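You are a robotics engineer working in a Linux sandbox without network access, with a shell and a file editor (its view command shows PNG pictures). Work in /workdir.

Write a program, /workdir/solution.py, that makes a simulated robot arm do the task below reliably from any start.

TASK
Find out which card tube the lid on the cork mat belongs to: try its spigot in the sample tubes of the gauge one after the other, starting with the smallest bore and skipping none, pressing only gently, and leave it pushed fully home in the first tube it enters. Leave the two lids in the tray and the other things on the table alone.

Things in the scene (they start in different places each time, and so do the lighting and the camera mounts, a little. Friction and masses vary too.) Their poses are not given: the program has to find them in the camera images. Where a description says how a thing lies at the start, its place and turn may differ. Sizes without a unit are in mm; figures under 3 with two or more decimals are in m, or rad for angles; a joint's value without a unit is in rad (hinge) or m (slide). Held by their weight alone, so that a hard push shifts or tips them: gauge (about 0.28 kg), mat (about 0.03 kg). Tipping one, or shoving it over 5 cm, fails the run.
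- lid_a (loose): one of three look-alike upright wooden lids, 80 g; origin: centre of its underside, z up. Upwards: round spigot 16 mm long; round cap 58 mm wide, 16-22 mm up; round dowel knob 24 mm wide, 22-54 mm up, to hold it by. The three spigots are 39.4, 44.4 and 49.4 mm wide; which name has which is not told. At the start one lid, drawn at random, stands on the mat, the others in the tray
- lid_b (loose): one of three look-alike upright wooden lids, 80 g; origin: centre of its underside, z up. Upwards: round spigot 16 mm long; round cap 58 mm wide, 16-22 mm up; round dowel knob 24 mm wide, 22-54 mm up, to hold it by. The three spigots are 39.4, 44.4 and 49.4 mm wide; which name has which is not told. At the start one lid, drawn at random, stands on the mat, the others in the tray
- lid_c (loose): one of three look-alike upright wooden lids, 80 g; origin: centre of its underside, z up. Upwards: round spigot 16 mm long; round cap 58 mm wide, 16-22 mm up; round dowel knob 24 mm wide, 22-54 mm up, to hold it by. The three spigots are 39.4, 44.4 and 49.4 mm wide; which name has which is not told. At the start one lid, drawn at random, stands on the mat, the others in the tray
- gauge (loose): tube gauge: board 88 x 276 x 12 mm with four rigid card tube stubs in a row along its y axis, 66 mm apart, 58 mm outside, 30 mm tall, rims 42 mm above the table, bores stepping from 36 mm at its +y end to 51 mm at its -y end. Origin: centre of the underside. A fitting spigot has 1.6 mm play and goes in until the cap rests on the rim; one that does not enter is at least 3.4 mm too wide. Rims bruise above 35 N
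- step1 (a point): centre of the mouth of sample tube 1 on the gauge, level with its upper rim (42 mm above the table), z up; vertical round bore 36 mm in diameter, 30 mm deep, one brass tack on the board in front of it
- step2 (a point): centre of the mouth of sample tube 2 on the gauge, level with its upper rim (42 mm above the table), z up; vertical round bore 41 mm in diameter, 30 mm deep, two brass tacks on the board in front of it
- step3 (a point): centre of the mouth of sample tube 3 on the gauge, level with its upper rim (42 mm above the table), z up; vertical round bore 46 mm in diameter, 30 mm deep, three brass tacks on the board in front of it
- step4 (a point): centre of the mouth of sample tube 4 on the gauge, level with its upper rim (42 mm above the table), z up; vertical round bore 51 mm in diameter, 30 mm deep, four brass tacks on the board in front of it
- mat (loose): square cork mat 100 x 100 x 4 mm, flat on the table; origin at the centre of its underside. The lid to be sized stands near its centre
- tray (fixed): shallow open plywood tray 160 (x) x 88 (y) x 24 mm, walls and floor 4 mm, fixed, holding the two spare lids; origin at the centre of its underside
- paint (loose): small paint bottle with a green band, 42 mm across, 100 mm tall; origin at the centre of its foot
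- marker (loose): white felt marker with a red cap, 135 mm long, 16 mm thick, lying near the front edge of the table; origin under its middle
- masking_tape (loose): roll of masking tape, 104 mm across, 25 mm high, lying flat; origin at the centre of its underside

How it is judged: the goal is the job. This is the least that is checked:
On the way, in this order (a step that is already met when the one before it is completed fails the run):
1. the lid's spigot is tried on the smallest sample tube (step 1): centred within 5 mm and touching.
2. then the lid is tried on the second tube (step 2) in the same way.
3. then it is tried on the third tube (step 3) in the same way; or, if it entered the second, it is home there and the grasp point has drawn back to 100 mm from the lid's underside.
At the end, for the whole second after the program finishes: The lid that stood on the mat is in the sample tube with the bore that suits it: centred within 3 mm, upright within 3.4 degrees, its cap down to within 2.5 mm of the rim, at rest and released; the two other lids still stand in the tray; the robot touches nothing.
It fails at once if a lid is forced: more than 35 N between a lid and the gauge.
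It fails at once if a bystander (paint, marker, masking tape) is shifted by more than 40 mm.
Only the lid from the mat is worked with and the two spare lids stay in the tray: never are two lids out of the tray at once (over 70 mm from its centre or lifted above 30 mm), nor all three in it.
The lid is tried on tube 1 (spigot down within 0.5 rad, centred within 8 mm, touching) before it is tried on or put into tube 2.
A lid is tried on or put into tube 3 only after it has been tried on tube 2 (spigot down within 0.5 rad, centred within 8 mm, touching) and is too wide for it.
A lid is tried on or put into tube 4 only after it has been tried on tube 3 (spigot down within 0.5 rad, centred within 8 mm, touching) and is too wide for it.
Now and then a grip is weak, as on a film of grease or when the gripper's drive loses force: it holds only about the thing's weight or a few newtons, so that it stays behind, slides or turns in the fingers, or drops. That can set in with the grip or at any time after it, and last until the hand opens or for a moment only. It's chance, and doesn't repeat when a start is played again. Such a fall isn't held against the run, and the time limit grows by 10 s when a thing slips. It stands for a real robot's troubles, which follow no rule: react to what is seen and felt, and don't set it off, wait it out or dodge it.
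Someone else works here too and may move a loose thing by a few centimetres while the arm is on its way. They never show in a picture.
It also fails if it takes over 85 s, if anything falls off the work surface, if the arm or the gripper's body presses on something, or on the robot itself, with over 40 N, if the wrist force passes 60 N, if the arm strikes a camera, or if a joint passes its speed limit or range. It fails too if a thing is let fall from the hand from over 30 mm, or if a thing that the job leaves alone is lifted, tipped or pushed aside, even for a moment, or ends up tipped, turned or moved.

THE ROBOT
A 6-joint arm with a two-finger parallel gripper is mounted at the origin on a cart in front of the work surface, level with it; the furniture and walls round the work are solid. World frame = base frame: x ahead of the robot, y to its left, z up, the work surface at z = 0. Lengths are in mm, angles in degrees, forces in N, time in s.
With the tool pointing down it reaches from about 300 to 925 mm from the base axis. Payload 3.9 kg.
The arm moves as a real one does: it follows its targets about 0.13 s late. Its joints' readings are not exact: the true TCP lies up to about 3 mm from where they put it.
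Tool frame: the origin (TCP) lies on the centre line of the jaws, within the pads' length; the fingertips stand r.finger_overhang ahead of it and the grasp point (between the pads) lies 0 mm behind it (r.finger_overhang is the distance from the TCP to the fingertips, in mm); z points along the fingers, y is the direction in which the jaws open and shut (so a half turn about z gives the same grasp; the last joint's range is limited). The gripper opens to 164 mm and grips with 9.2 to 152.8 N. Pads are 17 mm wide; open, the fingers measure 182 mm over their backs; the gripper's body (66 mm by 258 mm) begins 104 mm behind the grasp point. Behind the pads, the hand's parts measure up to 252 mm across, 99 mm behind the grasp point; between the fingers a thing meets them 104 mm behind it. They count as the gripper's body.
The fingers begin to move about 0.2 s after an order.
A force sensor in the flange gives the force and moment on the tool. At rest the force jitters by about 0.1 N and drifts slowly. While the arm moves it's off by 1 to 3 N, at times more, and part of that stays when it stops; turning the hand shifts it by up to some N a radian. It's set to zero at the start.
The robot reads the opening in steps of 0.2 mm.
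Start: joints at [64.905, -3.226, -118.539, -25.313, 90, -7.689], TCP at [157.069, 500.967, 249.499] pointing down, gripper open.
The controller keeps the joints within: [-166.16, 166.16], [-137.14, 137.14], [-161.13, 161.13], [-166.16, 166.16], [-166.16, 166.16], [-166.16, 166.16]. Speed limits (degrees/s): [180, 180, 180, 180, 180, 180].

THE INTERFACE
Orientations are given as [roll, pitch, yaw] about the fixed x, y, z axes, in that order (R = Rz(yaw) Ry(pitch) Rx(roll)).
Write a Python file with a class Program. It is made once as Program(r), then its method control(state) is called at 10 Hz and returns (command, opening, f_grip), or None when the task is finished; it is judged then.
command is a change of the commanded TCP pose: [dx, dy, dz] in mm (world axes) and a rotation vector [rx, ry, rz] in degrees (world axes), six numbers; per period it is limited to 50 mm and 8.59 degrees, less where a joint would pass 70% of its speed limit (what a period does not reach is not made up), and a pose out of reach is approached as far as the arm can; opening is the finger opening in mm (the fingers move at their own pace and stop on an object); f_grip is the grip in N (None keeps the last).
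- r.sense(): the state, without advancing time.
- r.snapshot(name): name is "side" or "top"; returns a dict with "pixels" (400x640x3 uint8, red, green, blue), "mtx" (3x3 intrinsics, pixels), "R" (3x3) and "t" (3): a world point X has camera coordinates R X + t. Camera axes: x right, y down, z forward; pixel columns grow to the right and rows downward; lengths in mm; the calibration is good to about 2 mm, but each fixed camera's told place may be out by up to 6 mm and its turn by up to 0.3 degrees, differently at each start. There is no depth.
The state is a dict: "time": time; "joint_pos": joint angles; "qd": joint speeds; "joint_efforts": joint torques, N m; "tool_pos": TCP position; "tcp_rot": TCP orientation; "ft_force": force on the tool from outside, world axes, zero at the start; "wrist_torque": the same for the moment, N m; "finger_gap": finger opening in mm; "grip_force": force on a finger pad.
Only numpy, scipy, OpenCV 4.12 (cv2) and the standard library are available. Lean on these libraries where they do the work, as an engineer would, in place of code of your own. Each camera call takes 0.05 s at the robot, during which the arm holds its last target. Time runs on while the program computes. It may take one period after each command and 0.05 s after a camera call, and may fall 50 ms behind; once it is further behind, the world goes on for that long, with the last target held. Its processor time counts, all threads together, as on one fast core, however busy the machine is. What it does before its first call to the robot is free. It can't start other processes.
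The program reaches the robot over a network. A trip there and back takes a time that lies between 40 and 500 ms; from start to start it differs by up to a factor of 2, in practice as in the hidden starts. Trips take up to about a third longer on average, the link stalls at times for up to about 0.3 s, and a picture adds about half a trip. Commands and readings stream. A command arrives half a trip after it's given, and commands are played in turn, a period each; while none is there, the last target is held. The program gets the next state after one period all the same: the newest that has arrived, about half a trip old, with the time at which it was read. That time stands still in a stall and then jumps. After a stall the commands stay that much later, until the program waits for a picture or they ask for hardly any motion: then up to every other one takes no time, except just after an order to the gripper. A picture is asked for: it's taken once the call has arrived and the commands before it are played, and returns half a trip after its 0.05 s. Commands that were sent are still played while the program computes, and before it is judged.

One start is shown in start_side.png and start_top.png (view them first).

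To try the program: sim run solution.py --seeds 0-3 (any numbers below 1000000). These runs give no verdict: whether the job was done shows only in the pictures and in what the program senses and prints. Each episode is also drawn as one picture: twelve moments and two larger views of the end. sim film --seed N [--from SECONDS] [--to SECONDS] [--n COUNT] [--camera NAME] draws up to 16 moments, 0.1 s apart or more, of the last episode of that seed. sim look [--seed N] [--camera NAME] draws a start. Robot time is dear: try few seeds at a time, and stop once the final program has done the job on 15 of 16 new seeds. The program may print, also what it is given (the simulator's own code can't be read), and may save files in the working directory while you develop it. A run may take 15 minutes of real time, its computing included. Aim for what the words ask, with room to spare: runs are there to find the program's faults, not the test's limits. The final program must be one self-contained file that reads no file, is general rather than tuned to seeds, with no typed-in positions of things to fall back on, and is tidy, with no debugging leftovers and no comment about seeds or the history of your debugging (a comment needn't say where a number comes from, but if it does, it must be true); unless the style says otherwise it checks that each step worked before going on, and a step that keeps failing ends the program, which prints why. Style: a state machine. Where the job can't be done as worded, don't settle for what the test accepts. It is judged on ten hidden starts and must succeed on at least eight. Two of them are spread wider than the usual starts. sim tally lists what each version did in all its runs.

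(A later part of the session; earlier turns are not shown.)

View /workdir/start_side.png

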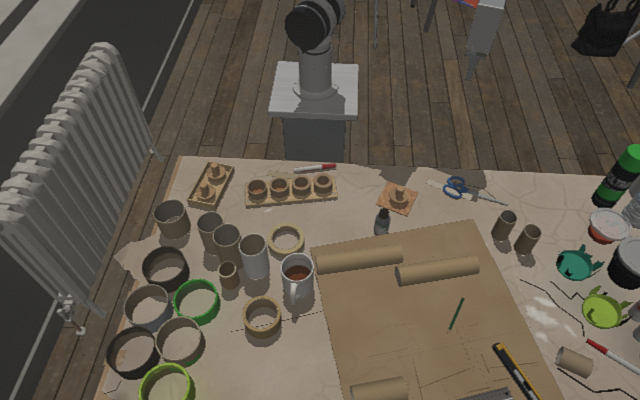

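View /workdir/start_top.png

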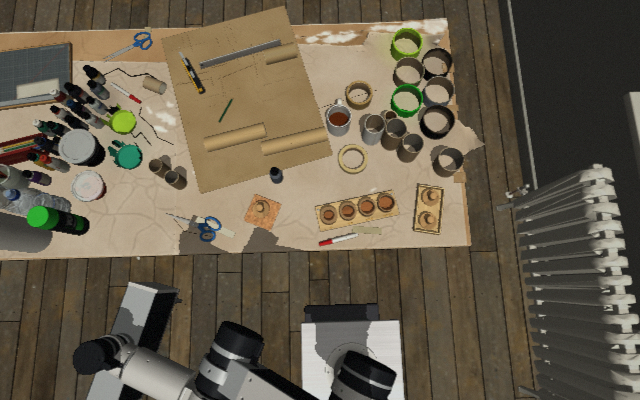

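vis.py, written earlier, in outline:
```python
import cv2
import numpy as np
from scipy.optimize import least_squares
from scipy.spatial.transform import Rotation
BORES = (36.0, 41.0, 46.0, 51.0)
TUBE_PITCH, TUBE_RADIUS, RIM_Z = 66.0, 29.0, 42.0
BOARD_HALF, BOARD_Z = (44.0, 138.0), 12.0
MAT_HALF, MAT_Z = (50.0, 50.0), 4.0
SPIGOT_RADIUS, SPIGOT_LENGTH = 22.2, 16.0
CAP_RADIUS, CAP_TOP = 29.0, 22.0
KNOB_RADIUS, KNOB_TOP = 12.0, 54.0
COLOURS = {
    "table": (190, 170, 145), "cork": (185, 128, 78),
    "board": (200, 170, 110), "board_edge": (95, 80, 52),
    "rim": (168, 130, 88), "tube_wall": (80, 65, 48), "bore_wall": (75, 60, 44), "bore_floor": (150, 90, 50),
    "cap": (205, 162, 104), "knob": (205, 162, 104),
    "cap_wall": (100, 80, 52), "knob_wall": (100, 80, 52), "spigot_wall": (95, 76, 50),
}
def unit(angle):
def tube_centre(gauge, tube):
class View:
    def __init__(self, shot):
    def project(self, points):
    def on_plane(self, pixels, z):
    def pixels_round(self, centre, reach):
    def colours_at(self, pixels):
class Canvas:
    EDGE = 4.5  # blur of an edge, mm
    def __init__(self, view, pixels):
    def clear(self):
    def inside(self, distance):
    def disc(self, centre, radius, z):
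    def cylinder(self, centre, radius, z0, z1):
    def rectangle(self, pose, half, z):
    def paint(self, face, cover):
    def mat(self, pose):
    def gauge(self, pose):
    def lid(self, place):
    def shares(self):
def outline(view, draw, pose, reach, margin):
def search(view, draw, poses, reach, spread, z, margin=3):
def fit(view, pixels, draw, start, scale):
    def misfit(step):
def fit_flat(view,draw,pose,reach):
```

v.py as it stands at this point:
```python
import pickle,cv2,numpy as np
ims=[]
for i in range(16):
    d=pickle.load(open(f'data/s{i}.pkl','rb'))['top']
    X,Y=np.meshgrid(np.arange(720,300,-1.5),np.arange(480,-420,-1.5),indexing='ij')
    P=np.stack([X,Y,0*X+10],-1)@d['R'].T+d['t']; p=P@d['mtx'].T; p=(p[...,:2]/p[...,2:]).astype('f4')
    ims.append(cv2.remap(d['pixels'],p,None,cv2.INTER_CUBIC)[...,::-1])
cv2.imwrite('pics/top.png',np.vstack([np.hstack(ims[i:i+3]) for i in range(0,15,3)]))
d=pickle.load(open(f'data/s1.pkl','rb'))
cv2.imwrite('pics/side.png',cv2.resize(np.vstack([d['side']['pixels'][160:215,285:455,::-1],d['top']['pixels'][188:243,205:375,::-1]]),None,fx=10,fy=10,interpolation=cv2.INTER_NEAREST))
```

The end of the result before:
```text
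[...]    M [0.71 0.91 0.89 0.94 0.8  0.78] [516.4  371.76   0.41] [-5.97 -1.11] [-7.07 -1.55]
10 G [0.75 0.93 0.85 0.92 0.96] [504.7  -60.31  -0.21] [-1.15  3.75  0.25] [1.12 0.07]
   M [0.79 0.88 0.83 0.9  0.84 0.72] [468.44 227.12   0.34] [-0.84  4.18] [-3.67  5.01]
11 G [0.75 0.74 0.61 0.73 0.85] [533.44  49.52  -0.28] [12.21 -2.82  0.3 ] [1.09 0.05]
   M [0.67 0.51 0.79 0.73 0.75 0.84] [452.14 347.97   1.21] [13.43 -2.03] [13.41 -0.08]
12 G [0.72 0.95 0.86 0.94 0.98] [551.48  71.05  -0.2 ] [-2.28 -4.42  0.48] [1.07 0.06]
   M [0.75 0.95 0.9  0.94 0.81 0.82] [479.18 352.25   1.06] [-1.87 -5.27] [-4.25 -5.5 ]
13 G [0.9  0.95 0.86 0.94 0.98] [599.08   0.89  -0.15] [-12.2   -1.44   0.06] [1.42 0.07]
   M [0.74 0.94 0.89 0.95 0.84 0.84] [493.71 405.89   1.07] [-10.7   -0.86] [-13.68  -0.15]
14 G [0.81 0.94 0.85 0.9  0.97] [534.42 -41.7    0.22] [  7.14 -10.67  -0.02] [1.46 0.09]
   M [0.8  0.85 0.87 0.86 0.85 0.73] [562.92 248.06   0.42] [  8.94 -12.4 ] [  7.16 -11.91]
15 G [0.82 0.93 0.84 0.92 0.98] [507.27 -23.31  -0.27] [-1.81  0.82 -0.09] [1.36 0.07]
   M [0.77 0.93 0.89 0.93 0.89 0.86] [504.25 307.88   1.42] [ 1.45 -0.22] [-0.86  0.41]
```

```bash
cd /workdir; cat > e1_body.py <<'E'
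import pickle,time
np.set_printoptions(precision=2,suppress=True,linewidth=200)
class Program:
    def __init__(s,r):
        s.r=r; s.g=s.run(); s.log=[]; s.shots=[]; s.pos=None; s.open=70; s.f=20; s.tag=''
    def control(s,st):
        s.st=st
        if s.pos is None:
            s.pos=st['tool_pos'].copy(); s.rot=Rotation.from_euler('xyz',st['tcp_rot'],degrees=True)
        p,R=s.pos.copy(),s.rot
        try: next(s.g)
        except StopIteration:
            f='data/e_%d.pkl'%time.time_ns(); print(f); pickle.dump((s.log,s.shots),open(f,'wb')); return None
        s.log.append((s.tag,s.pos.copy(),st))
        return np.r_[s.pos-p,(s.rot*R.inv()).as_rotvec(degrees=True)],s.open,s.f
    def look(s,n):
        d=s.r.snapshot(n); s.shots.append((s.tag,n,s.pos.copy(),s.r.sense(),d)); return View(d)
    def wait(s,t):
        for _ in range(round(t*10)): yield
    def move(s,p,yaw=None,v=250):
        p=np.array(p,float);p0,R0=s.pos.copy(),s.rot
        rv=np.zeros(3) if yaw is None else (Rotation.from_euler('xyz',[180,0,yaw],degrees=True)*R0.inv()).as_rotvec()
        d=np.linalg.norm(p-p0)
        n=int(np.ceil(10*max(d/v,np.sqrt(d/250),np.linalg.norm(rv)/.95,.1)))
        for i in range(1,n+1):
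            u=i/n;u=u*u*(3-2*u); s.pos=p0+(p-p0)*u; s.rot=Rotation.from_rotvec(rv*u)*R0; yield
    def press(s):
        yield from s.wait(.8)
        f0=s.st['ft_force'].copy();z0=s.pos[2]
        while s.st['ft_force'][2]-f0[2]<4 and s.pos[2]>z0-9:
            s.pos=s.pos-[0,0,.2]; yield
        yield from s.wait(1)
    def run(s):
        top,side=s.look('top'),s.look('side')
        gt,gs,mt,ms,lt,ls=survey(top,side)
        l=(lt+ls)[:2]/2
        s.tag='go'
        yield from s.move([*l,120],90); yield from s.move([*l,41]); yield from s.wait(.4)
        s.tag='c1';s.look('side');s.open=0; yield from s.wait(1.5); s.look('side');s.open=60; yield from s.wait(1)
        s.tag='turn';yield from s.move([*l,41],0); yield from s.wait(.4);s.look('side')
        s.tag='c2';s.open=0; yield from s.wait(1.5); s.look('side')
        s.tag='lift';yield from s.move([*l,60]); yield from s.wait(.8);s.look('side')
        yield from s.move([*l,90])
        off=l-ls[:2]
        t=tube_centre(gs,-1.2)+off
        s.tag='near';yield from s.move([*t,84]); yield from s.wait(.8);v=s.look('side');s.look('top')
        _,p=search(v,Canvas.lid,[np.array([*(t-off),47])],40,(15,15),69,0)
        p,q=fit_lid(v,p,lambda c:c); print(p,q,off,t-p[:2]); off=t-p[:2]
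        for i in range(2):
            t=tube_centre(gs,i)+off
            s.tag='over%d'%i;yield from s.move([*t,83]); yield from s.wait(.5);s.look('side')
            s.tag='press%d'%i;yield from s.press();s.look('side');s.look('top')
            yield from s.move([*t,83])
        for k,d in enumerate([(2.5,0),(-2.5,0),(0,2.5),(0,-2.5)]):
            s.tag='o%d'%k;yield from s.move([*(t+d),82]);yield from s.press();s.look('side');yield from s.move([*(t+d),82])
E
(cat vis.py; echo "import time"; sed -n '/^def survey/,/return g1/p' t1.py; cat e1_body.py) > e1.py; time sim run e1.py --seeds 0-1
```

```text
seed 0: ran (48.37 s, 1.21 s of it while the program computed)
  peaks (forces smoothed over 0.04 s; joint_speed as a share of its limit): {'wrist_N': 11.12, 'joint_speed': 0.44}
  printed:
    G [0.75 0.89 0.79 0.9  0.98] [483.85  62.38  -0.3 ] [-6.11  3.59  0.31] [1.49 0.08]
       M [0.72 0.89 0.88 0.92 0.86 0.86] [495.54 450.26   0.22] [-6.04  3.08] [-8.23  3.95]
    [513.81 239.95  47.  ] 0.7582366830681917 [ 4.12 -1.98] [19.  -5.2]
    data/e_1799215424927893903.pkl
seed 1: ran (47.06 s, 1.2 s of it while the program computed)
  peaks (forces smoothed over 0.04 s; joint_speed as a share of its limit): {'wrist_N': 12.61, 'joint_speed': 0.44}
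  printed:
    G [0.9  0.93 0.86 0.93 0.98] [477.06 104.89   0.27] [ 5.14 -7.87 -0.11] [1.46 0.07]
       M [0.69 0.88 0.89 0.93 0.81 0.79] [475.31 365.36   1.48] [ 8.6  -7.19] [ 7.01 -7.43]
    [436.41 271.3   47.  ] 0.1925321623359969 [-3.51  3.71] [-4.84  1.29]
    data/e_1799215422402015851.pkl
seed 0 drawn, picture: /workdir/pics/film_18_0.png
seed 1 drawn, picture: /workdir/pics/film_18_1.png
2 run

real	1m18.265s
user	0m0.029s
sys	0m0.016s
```

```bash
cd /workdir; mv data/e_1799215424927893903.pkl data/e1_0.pkl; mv data/e_1799215422402015851.pkl data/e1_1.pkl
cat > v2.py <<'E'
from vis import *
import pickle,sys
ims=[]
for f in sys.argv[1:]:
    log,shots=pickle.load(open(f,'rb'))
    for tag,n,pos,st,d in shots[2:17]:
        u,v=View(d).project(pos-[0,0,10]).astype(int)
        im=cv2.resize(d['pixels'][v-30:v+30,u-30:u+30,::-1],None,fx=5,fy=5,interpolation=cv2.INTER_CUBIC)
        cv2.putText(im,tag,(3,15),0,.6,(0,255,0),2); ims.append(im)
while len(ims)%6: ims.append(ims[0]*0)
cv2.imwrite('pics/side.png',np.vstack([np.hstack(ims[i:i+6]) for i in range(0,len(ims),6)]))
E
python3 v2.py data/e1_0.pkl data/e1_1.pkl
python3 - <<'E'
import pickle,numpy as np
np.set_printoptions(precision=2,suppress=True,linewidth=200,floatmode='fixed')
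log,_=pickle.load(open('data/e1_1.pkl','rb'))
for i,(tag,p,s) in enumerate(log[:260]):
    if i%2==0 or tag[:2] in('pr',): print(tag,'%.2f'%s['time'],p,s['tool_pos']-p,s['ft_force'],(s['wrist_torque']*1000).astype(int),'%.1f %.1f'%(s['finger_gap'],s['grip_force']))
E
```

View /workdir/pics/side.png

View /workdir/pics/film_18_1.png

```text
go 0.00 [160.85 498.73 247.38] [-3.96  1.87  1.64] [0.00 0.00 0.00] [8 5 3] 164.1 0.0
go 1.75 [189.21 485.31 235.60] [-32.02  15.19  13.42] [-0.93  0.44  0.22] [36 84 -5] 164.1 0.0
go 1.96 [237.46 462.47 215.57] [-69.20  33.48  30.06] [-1.71  1.10  0.93] [ 79 164   7] 154.9 0.0
go 2.16 [296.75 434.40 190.95] [-94.67  45.84  40.69] [-0.78  1.44 -0.15] [ 47 124   8] 125.9 0.0
go 2.36 [358.26 405.29 165.42] [-104.75   51.07   44.99] [-0.44  0.90  0.92] [12 65 -3] 96.1 0.0
go 2.56 [413.13 379.31 142.63] [-99.63  48.75  42.87] [ 0.52  1.81 -0.74] [-9 -1  3] 71.6 0.0
go 2.75 [452.54 360.65 126.27] [-82.40  39.33  34.40] [1.38 0.40 0.47] [-50 -42  -8] 70.1 0.0
go 2.96 [467.64 353.51 120.00] [-44.37  20.75  18.36] [ 1.10  0.43 -0.16] [ -50 -127    0] 70.1 0.0
go 3.16 [467.64 353.51  99.52] [-11.29   4.60  24.86] [ 3.18 -0.01 -0.78] [ -91 -191  -10] 70.1 0.0
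go 3.37 [467.64 353.51  61.48] [ 0.15  0.98 55.24] [1.27 1.79 2.53] [ 15 -71  -5] 70.1 0.0
go 3.56 [467.64 353.51  41.00] [ 1.14  1.25 49.34] [0.91 1.20 0.50] [  6 -14 -11] 70.1 0.0
go 3.76 [467.64 353.51  41.00] [ 0.61  0.92 14.73] [ 1.50  1.84 -2.28] [16  0 -8] 70.1 0.0
go 3.96 [467.64 353.51  41.00] [0.32 0.66 1.69] [ 1.10  1.58 -0.05] [ 11 -18 -12] 70.1 0.0
c1 4.38 [467.64 353.51  41.00] [0.31 0.45 0.69] [1.16 1.77 0.14] [ 11 -14  -9] 70.1 0.0
c1 4.58 [467.64 353.51  41.00] [0.20 0.40 0.54] [1.05 1.65 0.26] [  1 -12  -4] 70.1 0.0
c1 4.78 [467.64 353.51  41.00] [0.19 0.35 0.48] [ 1.09  1.75 -0.10] [ 0 -6 -7] 47.7 0.0
c1 4.97 [467.64 353.51  41.00] [0.22 0.43 0.53] [0.56 1.41 0.24] [ -6  68 -10] 23.4 20.0
c1 5.16 [467.64 353.51  41.00] [0.21 0.40 0.50] [0.80 1.26 0.45] [-13  83 -15] 23.4 20.0
c1 5.37 [467.64 353.51  41.00] [0.21 0.38 0.50] [0.80 1.52 0.87] [-16  68  -5] 23.4 20.0
c1 5.57 [467.64 353.51  41.00] [0.21 0.38 0.50] [0.70 1.58 0.91] [-27  63  -4] 23.4 20.0
c1 5.78 [467.64 353.51  41.00] [0.21 0.37 0.50] [0.39 1.61 0.71] [-25  70 -15] 23.4 20.0
c1 6.19 [467.64 353.51  41.00] [0.19 0.42 0.51] [0.78 1.31 0.48] [-24  77  -8] 23.4 20.0
c1 6.39 [467.64 353.51  41.00] [0.23 0.39 0.51] [0.91 1.45 0.36] [  4 -19  -3] 32.8 0.0
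c1 6.59 [467.64 353.51  41.00] [0.21 0.41 0.50] [1.09 1.48 0.11] [  8 -24 -14] 57.9 0.0
c1 6.78 [467.64 353.51  41.00] [0.20 0.36 0.48] [1.02 1.34 0.16] [14 -6  0] 59.9 0.0
turn 6.98 [467.64 353.51  41.00] [0.22 0.38 0.50] [ 0.95  1.45 -0.06] [  9  -4 -12] 59.9 0.0
turn 7.20 [467.64 353.51  41.00] [0.18 0.38 0.50] [0.87 1.26 0.22] [11 -8  4] 59.9 0.0
turn 7.38 [467.64 353.51  41.00] [0.20 0.38 0.51] [0.92 0.90 0.59] [ 5 -5  3] 59.9 0.0
turn 7.60 [467.64 353.51  41.00] [0.13 0.39 0.47] [ 0.71  0.85 -0.02] [  6 -10  -3] 59.9 0.0
turn 7.80 [467.64 353.51  41.00] [0.09 0.32 0.43] [-0.87 -0.30  1.27] [  0 -14  12] 60.1 0.0
turn 8.00 [467.64 353.51  41.00] [0.09 0.34 0.37] [-1.89 -0.26  0.65] [-13  -5   4] 60.1 0.0
turn 8.20 [467.64 353.51  41.00] [0.13 0.35 0.40] [-3.13  0.04 -0.19] [-1  1 -4] 60.1 0.0
turn 8.39 [467.64 353.51  41.00] [0.09 0.30 0.36] [-4.57 -0.70  0.40] [-2 11  0] 60.1 0.0
turn 8.57 [467.64 353.51  41.00] [0.13 0.30 0.36] [-5.32 -0.50 -0.18] [ -8  13 -26] 59.9 0.0
turn 8.80 [467.64 353.51  41.00] [0.13 0.29 0.39] [-6.40  0.14  0.16] [-14  16 -31] 59.9 0.0
turn 8.99 [467.64 353.51  41.00] [0.26 0.12 0.41] [-6.53  0.50  0.05] [ -5  21 -22] 59.9 0.0
c2 9.38 [467.64 353.51  41.00] [0.13 0.20 0.36] [-6.80  0.11  0.28] [ -7  23 -33] 59.9 0.0
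c2 9.60 [467.64 353.51  41.00] [0.07 0.31 0.38] [-6.25  0.19  0.40] [-13  15 -28] 59.9 0.0
c2 9.79 [467.64 353.51  41.00] [0.04 0.29 0.36] [-6.34  0.13  0.39] [ -3  24 -31] 37.8 0.0
c2 10.00 [467.64 353.51  41.00] [0.12 0.25 0.40] [-6.62  0.20  0.57] [-10  34 -31] 23.4 20.0
c2 10.19 [467.64 353.51  41.00] [0.09 0.25 0.37] [-6.61  0.36  0.49] [  6  43 -34] 23.4 20.0
c2 10.38 [467.64 353.51  41.00] [0.09 0.25 0.37] [-6.33  0.21  1.04] [ 30   3 -32] 23.4 20.0
c2 10.60 [467.64 353.51  41.00] [0.14 0.26 0.40] [-6.59 -0.18  1.14] [-54  63 -25] 23.4 20.0
lift 10.81 [467.64 353.51  45.93] [ 0.10  0.27 -4.53] [-7.08 -0.22  1.03] [-77 120 -36] 23.4 20.0
lift 11.22 [467.64 353.51  60.00] [  0.01   0.23 -18.62] [-5.88  0.48 -0.39] [ 28 -61 -29] 23.4 20.0
lift 11.42 [467.64 353.51  60.00] [-0.13  0.15 -9.06] [-6.18  0.12 -1.23] [ -4  27 -42] 23.4 20.0
lift 11.62 [467.64 353.51  60.00] [0.40 0.42 0.01] [-6.75  0.26 -1.01] [  2  29 -39] 23.4 20.0
lift 11.81 [467.64 353.51  60.00] [0.09 0.26 0.27] [-6.62  0.10 -1.64] [  0  31 -29] 23.4 20.0
lift 12.03 [467.64 353.51  60.00] [0.14 0.30 0.39] [-6.31 -0.18 -1.49] [  6  30 -28] 23.4 20.0
lift 12.45 [467.64 353.51  75.00] [  0.18   0.31 -14.56] [-6.30 -0.22 -1.12] [ -2  32 -28] 23.4 20.0
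lift 12.65 [467.64 353.51  90.00] [  0.02   0.25 -25.51] [-6.49  0.53 -1.72] [ -1  22 -37] 23.4 20.0
near 12.84 [458.29 332.53  88.44] [ 9.79 21.43 -7.37] [-5.94  0.42 -0.08] [  3  35 -26] 23.4 20.0
near 13.05 [440.92 293.57  85.56] [25.30 56.41  5.09] [-5.72  2.96  0.28] [247 -80 -22] 23.4 20.0
near 13.25 [431.57 272.59  84.00] [21.40 48.21  4.20] [-4.98  1.97 -0.11] [ 46 -12 -18] 23.4 20.0
near 13.45 [431.57 272.59  84.00] [ 6.06 13.77  1.58] [-7.28 -1.90 -0.31] [-220  101  -13] 23.4 20.0
near 13.64 [431.57 272.59  84.00] [0.68 1.68 0.70] [-6.48 -0.13 -1.08] [-83  55 -28] 23.4 20.0
near 13.85 [431.57 272.59  84.00] [0.25 0.62 0.51] [-6.19  0.88 -1.22] [ -8  35 -27] 23.4 20.0
near 14.05 [431.57 272.59  84.00] [0.15 0.50 0.46] [-6.07  0.98 -1.11] [-13  33 -17] 23.4 20.0
over0 14.72 [436.66 252.16  83.74] [-4.94 20.83  0.73] [-6.38  0.73 -0.96] [ -2  28 -18] 23.4 20.0
over0 14.90 [446.10 214.22  83.26] [-12.94  53.17   1.17] [-7.05  2.42 -0.71] [202  80 -26] 23.4 20.0
over0 15.11 [451.18 193.79  83.00] [-11.01  46.07   1.06] [-6.80  0.05 -0.37] [ 54  34 -34] 23.4 20.0
over0 15.30 [451.18 193.79  83.00] [-3.07 13.99  0.64] [-6.51 -1.00 -1.22] [-213  -41  -20] 23.4 20.0
over0 15.49 [451.18 193.79  83.00] [-0.01  1.30  0.49] [-6.26 -0.44 -0.71] [-73   7 -24] 23.4 20.0
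press0 15.72 [451.18 193.79  83.00] [0.13 0.44 0.46] [-6.38  0.41 -1.13] [ -6  16 -27] 23.4 20.0
press0 16.06 [451.18 193.79  83.00] [0.18 0.34 0.48] [-6.69  0.15 -1.19] [ -9  33 -34] 23.4 20.0
press0 16.15 [451.18 193.79  83.00] [0.18 0.34 0.46] [-6.50  0.40 -0.92] [ -9  26 -35] 23.4 20.0
press0 16.24 [451.18 193.79  83.00] [0.17 0.29 0.45] [-7.06  0.29 -0.65] [-10  16 -29] 23.4 20.0
press0 16.36 [451.18 193.79  83.00] [0.21 0.29 0.46] [-6.85  0.23 -1.04] [  1  21 -24] 23.4 20.0
press0 16.45 [451.18 193.79  83.00] [0.17 0.30 0.43] [-6.71  0.23 -0.93] [ -2  29 -14] 23.4 20.0
press0 16.55 [451.18 193.79  83.00] [0.23 0.29 0.50] [-7.19  0.53 -1.00] [ -9  30 -38] 23.4 20.0
press0 16.66 [451.18 193.79  83.00] [0.17 0.36 0.46] [-6.79  0.55 -0.96] [ -6  33 -21] 23.4 20.0
press0 16.75 [451.18 193.79  82.80] [0.17 0.35 0.66] [-7.11  0.42 -0.55] [  6  20 -19] 23.4 20.0
press0 16.86 [451.18 193.79  82.60] [0.17 0.33 0.86] [-6.96  0.38 -0.88] [ -1  28 -29] 23.4 20.0
press0 16.95 [451.18 193.79  82.40] [0.18 0.37 1.06] [-7.28  0.06 -0.89] [-12  35 -32] 23.4 20.0
press0 17.05 [451.18 193.79  82.20] [0.29 0.39 1.36] [-6.95  0.17 -0.56] [-10  28 -24] 23.4 20.0
press0 17.15 [451.18 193.79  82.00] [0.37 0.42 1.64] [-6.74  0.42 -0.76] [-19  30 -22] 23.4 20.0
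press0 17.25 [451.18 193.79  81.80] [0.38 0.41 1.68] [-6.77  0.43 -0.72] [-13  29 -32] 23.4 20.0
press0 17.34 [451.18 193.79  81.60] [0.29 0.39 1.51] [-6.85  0.16 -1.21] [ -8  39 -12] 23.4 20.0
press0 17.45 [451.18 193.79  81.40] [0.25 0.40 1.36] [-6.72  0.59 -0.42] [ -5  18 -19] 23.4 20.0
press0 17.52 [451.18 193.79  81.20] [0.23 0.37 1.35] [-6.36  0.20 -0.75] [-12  24 -24] 23.4 20.0
press0 17.65 [451.18 193.79  81.00] [0.23 0.34 1.24] [-6.70  0.22 -0.71] [ -6  23 -26] 23.4 20.0
press0 17.75 [451.18 193.79  80.80] [0.20 0.35 1.18] [-6.28  0.31 -0.40] [ -7  19 -12] 23.4 20.0
press0 17.85 [451.18 193.79  80.60] [0.15 0.34 1.14] [-6.31  0.71 -0.35] [ -8  22 -19] 23.4 20.0
press0 17.96 [451.18 193.79  80.40] [0.21 0.37 1.20] [-6.66  0.73 -0.91] [ -5  26 -36] 23.4 20.0
press0 18.05 [451.18 193.79  80.20] [0.18 0.35 1.15] [-6.60  0.62 -0.36] [ -4  13 -18] 23.4 20.0
press0 18.12 [451.18 193.79  80.00] [0.18 0.35 1.21] [-6.51  0.35 -0.37] [  0  23 -27] 23.4 20.0
press0 18.24 [451.18 193.79  79.80] [0.19 0.37 1.17] [-6.49  0.34 -0.18] [ -9  19 -28] 23.4 20.0
press0 18.35 [451.18 193.79  79.60] [0.15 0.37 1.14] [-6.32  0.12 -0.20] [-20  14 -28] 23.4 20.0
press0 18.45 [451.18 193.79  79.40] [0.21 0.35 1.19] [-7.02  0.36 -0.21] [ -3   2 -26] 23.4 20.0
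press0 18.54 [451.18 193.79  79.20] [0.21 0.39 1.20] [-6.61  0.29 -0.17] [ -9  20 -20] 23.4 20.0
press0 18.65 [451.18 193.79  79.00] [0.21 0.35 1.16] [-6.57  0.27 -0.32] [ -7  13 -23] 23.4 20.0
press0 18.74 [451.18 193.79  78.80] [0.20 0.39 1.19] [-6.56  0.18 -0.34] [  2  15 -34] 23.4 20.0
press0 18.85 [451.18 193.79  78.60] [0.22 0.33 1.17] [-6.12  0.17 -0.18] [-17  11 -26] 23.4 20.0
press0 18.95 [451.18 193.79  78.40] [0.21 0.35 1.17] [-6.14 -0.08 -0.59] [-12  23 -26] 23.4 20.0
press0 19.05 [451.18 193.79  78.20] [0.19 0.35 1.15] [-6.26  0.09 -0.47] [-14  19 -36] 23.4 20.0
press0 19.13 [451.18 193.79  78.00] [0.16 0.37 1.18] [-6.54 -0.30  0.52] [-30  77 -34] 23.4 20.0
press0 19.23 [451.18 193.79  77.80] [0.34 0.43 1.38] [-7.10 -0.57  2.36] [-91 206 -28] 23.4 20.0
press0 19.35 [451.18 193.79  77.80] [0.54 0.46 1.34] [-7.93 -0.45  5.84] [-156  468  -31] 23.4 20.0
press0 19.45 [451.18 193.79  77.80] [0.74 0.52 1.34] [-8.43 -1.30  8.22] [-198  623  -39] 23.4 20.0
press0 19.55 [451.18 193.79  77.80] [0.90 0.60 1.31] [-8.91 -0.84  9.53] [-232  735  -37] 23.4 20.0
press0 19.64 [451.18 193.79  77.80] [1.03 0.59 1.35] [-9.11 -1.39 10.08] [-242  765  -39] 23.4 20.0
press0 19.76 [451.18 193.79  77.80] [1.01 0.62 1.35] [-9.39 -0.98 10.15] [-269  817  -37] 23.4 20.0
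press0 19.86 [451.18 193.79  77.80] [1.00 0.59 1.31] [-9.25 -1.05 10.29] [-263  813  -43] 23.4 20.0
press0 19.94 [451.18 193.79  77.80] [1.02 0.61 1.32] [-9.40 -1.04 10.09] [-250  819  -39] 23.4 20.0
press0 20.05 [451.18 193.79  77.80] [1.01 0.58 1.33] [-9.54 -1.03 10.20] [-271  818  -35] 23.4 20.0
press0 20.15 [451.18 193.79  77.80] [1.00 0.61 1.34] [-9.59 -1.31 10.00] [-255  813  -28] 23.4 20.0
press0 20.24 [451.18 193.79  77.80] [1.00 0.59 1.32] [-9.50 -1.31  9.99] [-270  826  -41] 23.4 20.0
press0 20.36 [451.18 193.79  80.40] [ 1.03  0.62 -1.26] [-9.80 -0.99 10.06] [-264  823  -35] 23.4 20.0
press0 20.87 [451.18 193.79  83.00] [ 1.01  0.59 -3.88] [-9.31 -1.36 10.29] [-261  814  -35] 23.4 20.0
over1 20.96 [452.47 189.07  83.00] [-0.27  5.32 -3.82] [-7.92 -0.58  7.28] [-113  453  -28] 23.4 20.0
over1 21.17 [459.91 161.96  83.00] [-9.57 31.45 -1.77] [-6.27  0.90 -0.86] [ 95  52 -38] 23.4 20.0
over1 21.37 [467.34 134.85  83.00] [-11.52  45.51   0.65] [-6.31  1.43 -0.31] [131  13 -20] 23.4 20.0
over1 21.56 [468.63 130.14  83.00] [-6.15 24.14  0.39] [-6.39 -0.40 -0.63] [-63   3 -25] 23.4 20.0
over1 21.76 [468.63 130.14  83.00] [-0.74  4.01  0.44] [-5.75 -0.76 -0.39] [-170  -26  -25] 23.4 20.0
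over1 21.97 [468.63 130.14  83.00] [0.10 0.54 0.43] [-6.84  0.57 -0.74] [-19   9 -22] 23.4 20.0
press1 22.07 [468.63 130.14  83.00] [0.13 0.53 0.47] [-6.57  0.63 -0.62] [ -5  26 -32] 23.4 20.0
press1 22.38 [468.63 130.14  83.00] [0.13 0.46 0.45] [-6.87  0.14 -0.68] [  0  12 -26] 23.4 20.0
press1 22.48 [468.63 130.14  83.00] [0.14 0.46 0.46] [-6.67  0.77 -0.77] [-13  16 -13] 23.4 20.0
press1 22.58 [468.63 130.14  83.00] [0.14 0.44 0.47] [-6.85  0.43 -0.67] [-13  20 -30] 23.4 20.0
press1 22.69 [468.63 130.14  83.00] [0.15 0.40 0.46] [-6.67  0.48 -0.52] [ -6  29 -18] 23.4 20.0
press1 22.77 [468.63 130.14  83.00] [0.19 0.37 0.49] [-6.73  0.63 -0.52] [ -1  15 -20] 23.4 20.0
press1 22.88 [468.63 130.14  83.00] [0.20 0.39 0.49] [-6.78  0.80 -0.65] [-21  17 -16] 23.4 20.0
press1 22.98 [468.63 130.14  83.00] [0.21 0.38 0.50] [-6.74  0.56 -0.65] [-11  18 -22] 23.4 20.0
press1 23.07 [468.63 130.14  82.80] [0.16 0.31 0.67] [-6.71  1.08 -0.33] [ -6  24 -22] 23.4 20.0
press1 23.16 [468.63 130.14  82.60] [0.17 0.35 0.85] [-6.58  0.55 -0.37] [-14   7  -3] 23.4 20.0
press1 23.28 [468.63 130.14  82.40] [0.23 0.33 1.11] [-7.06  1.07 -0.42] [ -6  14 -21] 23.4 20.0
press1 23.39 [468.63 130.14  82.20] [0.32 0.35 1.41] [-6.80  0.54 -0.63] [-15  23 -19] 23.4 20.0
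press1 23.48 [468.63 130.14  82.00] [0.35 0.35 1.64] [-6.82  0.72 -0.11] [  0  19 -31] 23.4 20.0
press1 23.58 [468.63 130.14  81.80] [0.37 0.38 1.64] [-6.95  1.01 -0.54] [ -8  23 -17] 23.4 20.0
press1 23.68 [468.63 130.14  81.60] [0.33 0.36 1.48] [-6.64  0.86 -0.75] [ -6  25 -19] 23.4 20.0
press1 23.78 [468.63 130.14  81.40] [0.27 0.37 1.34] [-6.31  0.74 -0.57] [ -4  19 -25] 23.4 20.0
press1 23.89 [468.63 130.14  81.20] [0.22 0.33 1.22] [-6.20  0.37 -0.53] [-14  20 -25] 23.4 20.0
press1 23.98 [468.63 130.14  81.00] [0.21 0.33 1.18] [-6.44  0.78 -0.62] [  2  22 -17] 23.4 20.0
press1 24.08 [468.63 130.14  80.80] [0.21 0.35 1.18] [-6.33  0.36 -0.83] [-11  14 -28] 23.4 20.0
press1 24.18 [468.63 130.14  80.60] [0.14 0.34 1.11] [-6.60  0.42 -0.43] [  2  16 -34] 23.4 20.0
press1 24.28 [468.63 130.14  80.40] [0.21 0.37 1.18] [-6.61  0.42 -0.36] [-15  12 -25] 23.4 20.0
press1 24.37 [468.63 130.14  80.20] [0.20 0.34 1.20] [-6.28  0.55 -0.55] [ -5  23 -29] 23.4 20.0
press1 24.48 [468.63 130.14  80.00] [0.19 0.34 1.17] [-6.41  0.57 -0.63] [ -4  13 -26] 23.4 20.0
press1 24.57 [468.63 130.14  79.80] [0.19 0.37 1.20] [-6.65  0.38 -0.55] [ -7  13 -25] 23.4 20.0
press1 24.68 [468.63 130.14  79.60] [0.15 0.34 1.13] [-6.38  0.51 -0.30] [-15  17 -30] 23.4 20.0
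press1 24.79 [468.63 130.14  79.40] [0.21 0.31 1.15] [-6.42  0.54 -0.35] [ -3   4 -16] 23.4 20.0
press1 24.89 [468.63 130.14  79.20] [0.19 0.34 1.16] [-6.59  0.23 -0.32] [ -8   8 -25] 23.4 20.0
press1 24.99 [468.63 130.14  79.00] [0.15 0.35 1.11] [-6.35  0.58 -0.70] [-18  24 -21] 23.4 20.0
press1 25.08 [468.63 130.14  78.80] [0.11 0.32 1.10] [-5.90  0.61 -0.29] [-11  11 -28] 23.4 20.0
press1 25.18 [468.63 130.14  78.60] [0.18 0.33 1.16] [-5.93  0.48 -0.14] [  0   9 -21] 23.4 20.0
press1 25.28 [468.63 130.14  78.40] [0.19 0.34 1.16] [-5.83  0.50 -0.22] [-11   9 -17] 23.4 20.0
press1 25.38 [468.63 130.14  78.20] [0.22 0.34 1.19] [-6.25  0.39 -0.33] [  0   5 -17] 23.4 20.0
press1 25.49 [468.63 130.14  78.00] [0.24 0.34 1.19] [-6.72  0.33  0.98] [-30 122 -17] 23.4 20.0
press1 25.56 [468.63 130.14  77.80] [0.38 0.37 1.39] [-6.94  0.22  2.28] [-42 221 -23] 23.4 20.0
press1 25.69 [468.63 130.14  77.80] [0.58 0.37 1.32] [-7.77  0.30  6.10] [-97 513 -23] 23.4 20.0
press1 25.79 [468.63 130.14  77.80] [0.78 0.44 1.32] [-8.58  0.01  8.14] [-113  681  -27] 23.4 20.0
press1 25.88 [468.63 130.14  77.80] [0.92 0.44 1.29] [-8.97  0.09  9.44] [-116  767  -28] 23.4 20.0
press1 25.98 [468.63 130.14  77.80] [1.01 0.46 1.31] [-9.06  0.28  9.57] [-131  821  -12] 23.4 20.0
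press1 26.08 [468.63 130.14  77.80] [1.04 0.45 1.32] [-9.32 -0.09 10.27] [-147  856  -25] 23.4 20.0
press1 26.19 [468.63 130.14  77.80] [0.98 0.45 1.27] [-9.46 -0.05 10.05] [-151  872  -12] 23.4 20.0
press1 26.27 [468.63 130.14  77.80] [0.99 0.45 1.29] [-9.07  0.05 10.30] [-144  856  -29] 23.4 20.0
press1 26.36 [468.63 130.14  77.80] [1.02 0.44 1.33] [-9.12  0.17  9.91] [-148  864  -22] 23.4 20.0
press1 26.48 [468.63 130.14  77.80] [0.99 0.46 1.29] [-9.26  0.25 10.25] [-137  862  -17] 23.4 20.0
press1 26.57 [468.63 130.14  77.80] [1.02 0.48 1.29] [-9.31 -0.14 10.24] [-153  872  -15] 23.4 20.0
press1 26.68 [468.63 130.14  80.40] [ 1.02  0.42 -1.29] [-9.26 -0.08 10.36] [-149  868  -18] 23.4 20.0
press1 27.28 [468.63 130.14  83.00] [ 1.02  0.44 -3.91] [-9.44 -0.26 10.09] [-151  871  -25] 23.4 20.0
o0 27.48 [471.13 130.14  82.00] [-3.13  0.26 -2.72] [-6.34 -0.24 -1.10] [-15  30 -33] 23.4 20.0
o0 27.69 [471.13 130.14  82.00] [-1.90  0.34  0.40] [-6.50  0.21 -0.60] [-17  17 -24] 23.4 20.0
o0 27.88 [471.13 130.14  82.00] [-0.04  0.38  0.74] [-6.65  0.41 -1.02] [ -8   1 -28] 23.4 20.0
o0 28.08 [471.13 130.14  82.00] [0.18 0.34 0.61] [-6.44  0.58 -0.63] [-12  18 -21] 23.4 20.0
o0 28.28 [471.13 130.14  82.00] [0.18 0.36 0.51] [-6.21  0.43 -0.70] [-10  18 -20] 23.4 20.0
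o0 28.49 [471.13 130.14  81.60] [0.16 0.34 0.87] [-6.47  0.11 -0.63] [-11  19 -26] 23.4 20.0
o0 28.68 [471.13 130.14  81.20] [0.08 0.34 1.05] [-6.44  0.69 -0.99] [ -8   8 -24] 23.4 20.0
o0 28.88 [471.13 130.14  80.80] [0.23 0.35 1.19] [-6.46  0.35 -1.04] [ -2  20 -10] 23.4 20.0
o0 29.09 [471.13 130.14  80.40] [0.66 0.40 1.45] [-6.13  0.51 -0.90] [ -2  24 -25] 23.4 20.0
o0 29.28 [471.13 130.14  80.00] [0.60 0.39 1.44] [-6.23  0.66 -0.95] [ -9  27 -14] 23.4 20.0
o0 29.48 [471.13 130.14  79.60] [0.32 0.37 1.25] [-6.47  0.47 -0.64] [-10  19 -25] 23.4 20.0
o0 29.68 [471.13 130.14  79.20] [0.18 0.34 1.17] [-6.28  0.23 -0.69] [-19   8 -18] 23.4 20.0
o0 29.88 [471.13 130.14  78.80] [0.22 0.34 1.20] [-6.45  0.11 -0.80] [ -2  11 -29] 23.4 20.0
o0 30.08 [471.13 130.14  78.40] [0.17 0.36 1.17] [-6.78  0.14 -0.34] [-10  16 -24] 23.4 20.0
o0 30.28 [471.13 130.14  78.00] [0.17 0.35 1.17] [-6.97  0.11  0.77] [-26 124 -36] 23.4 20.0
```

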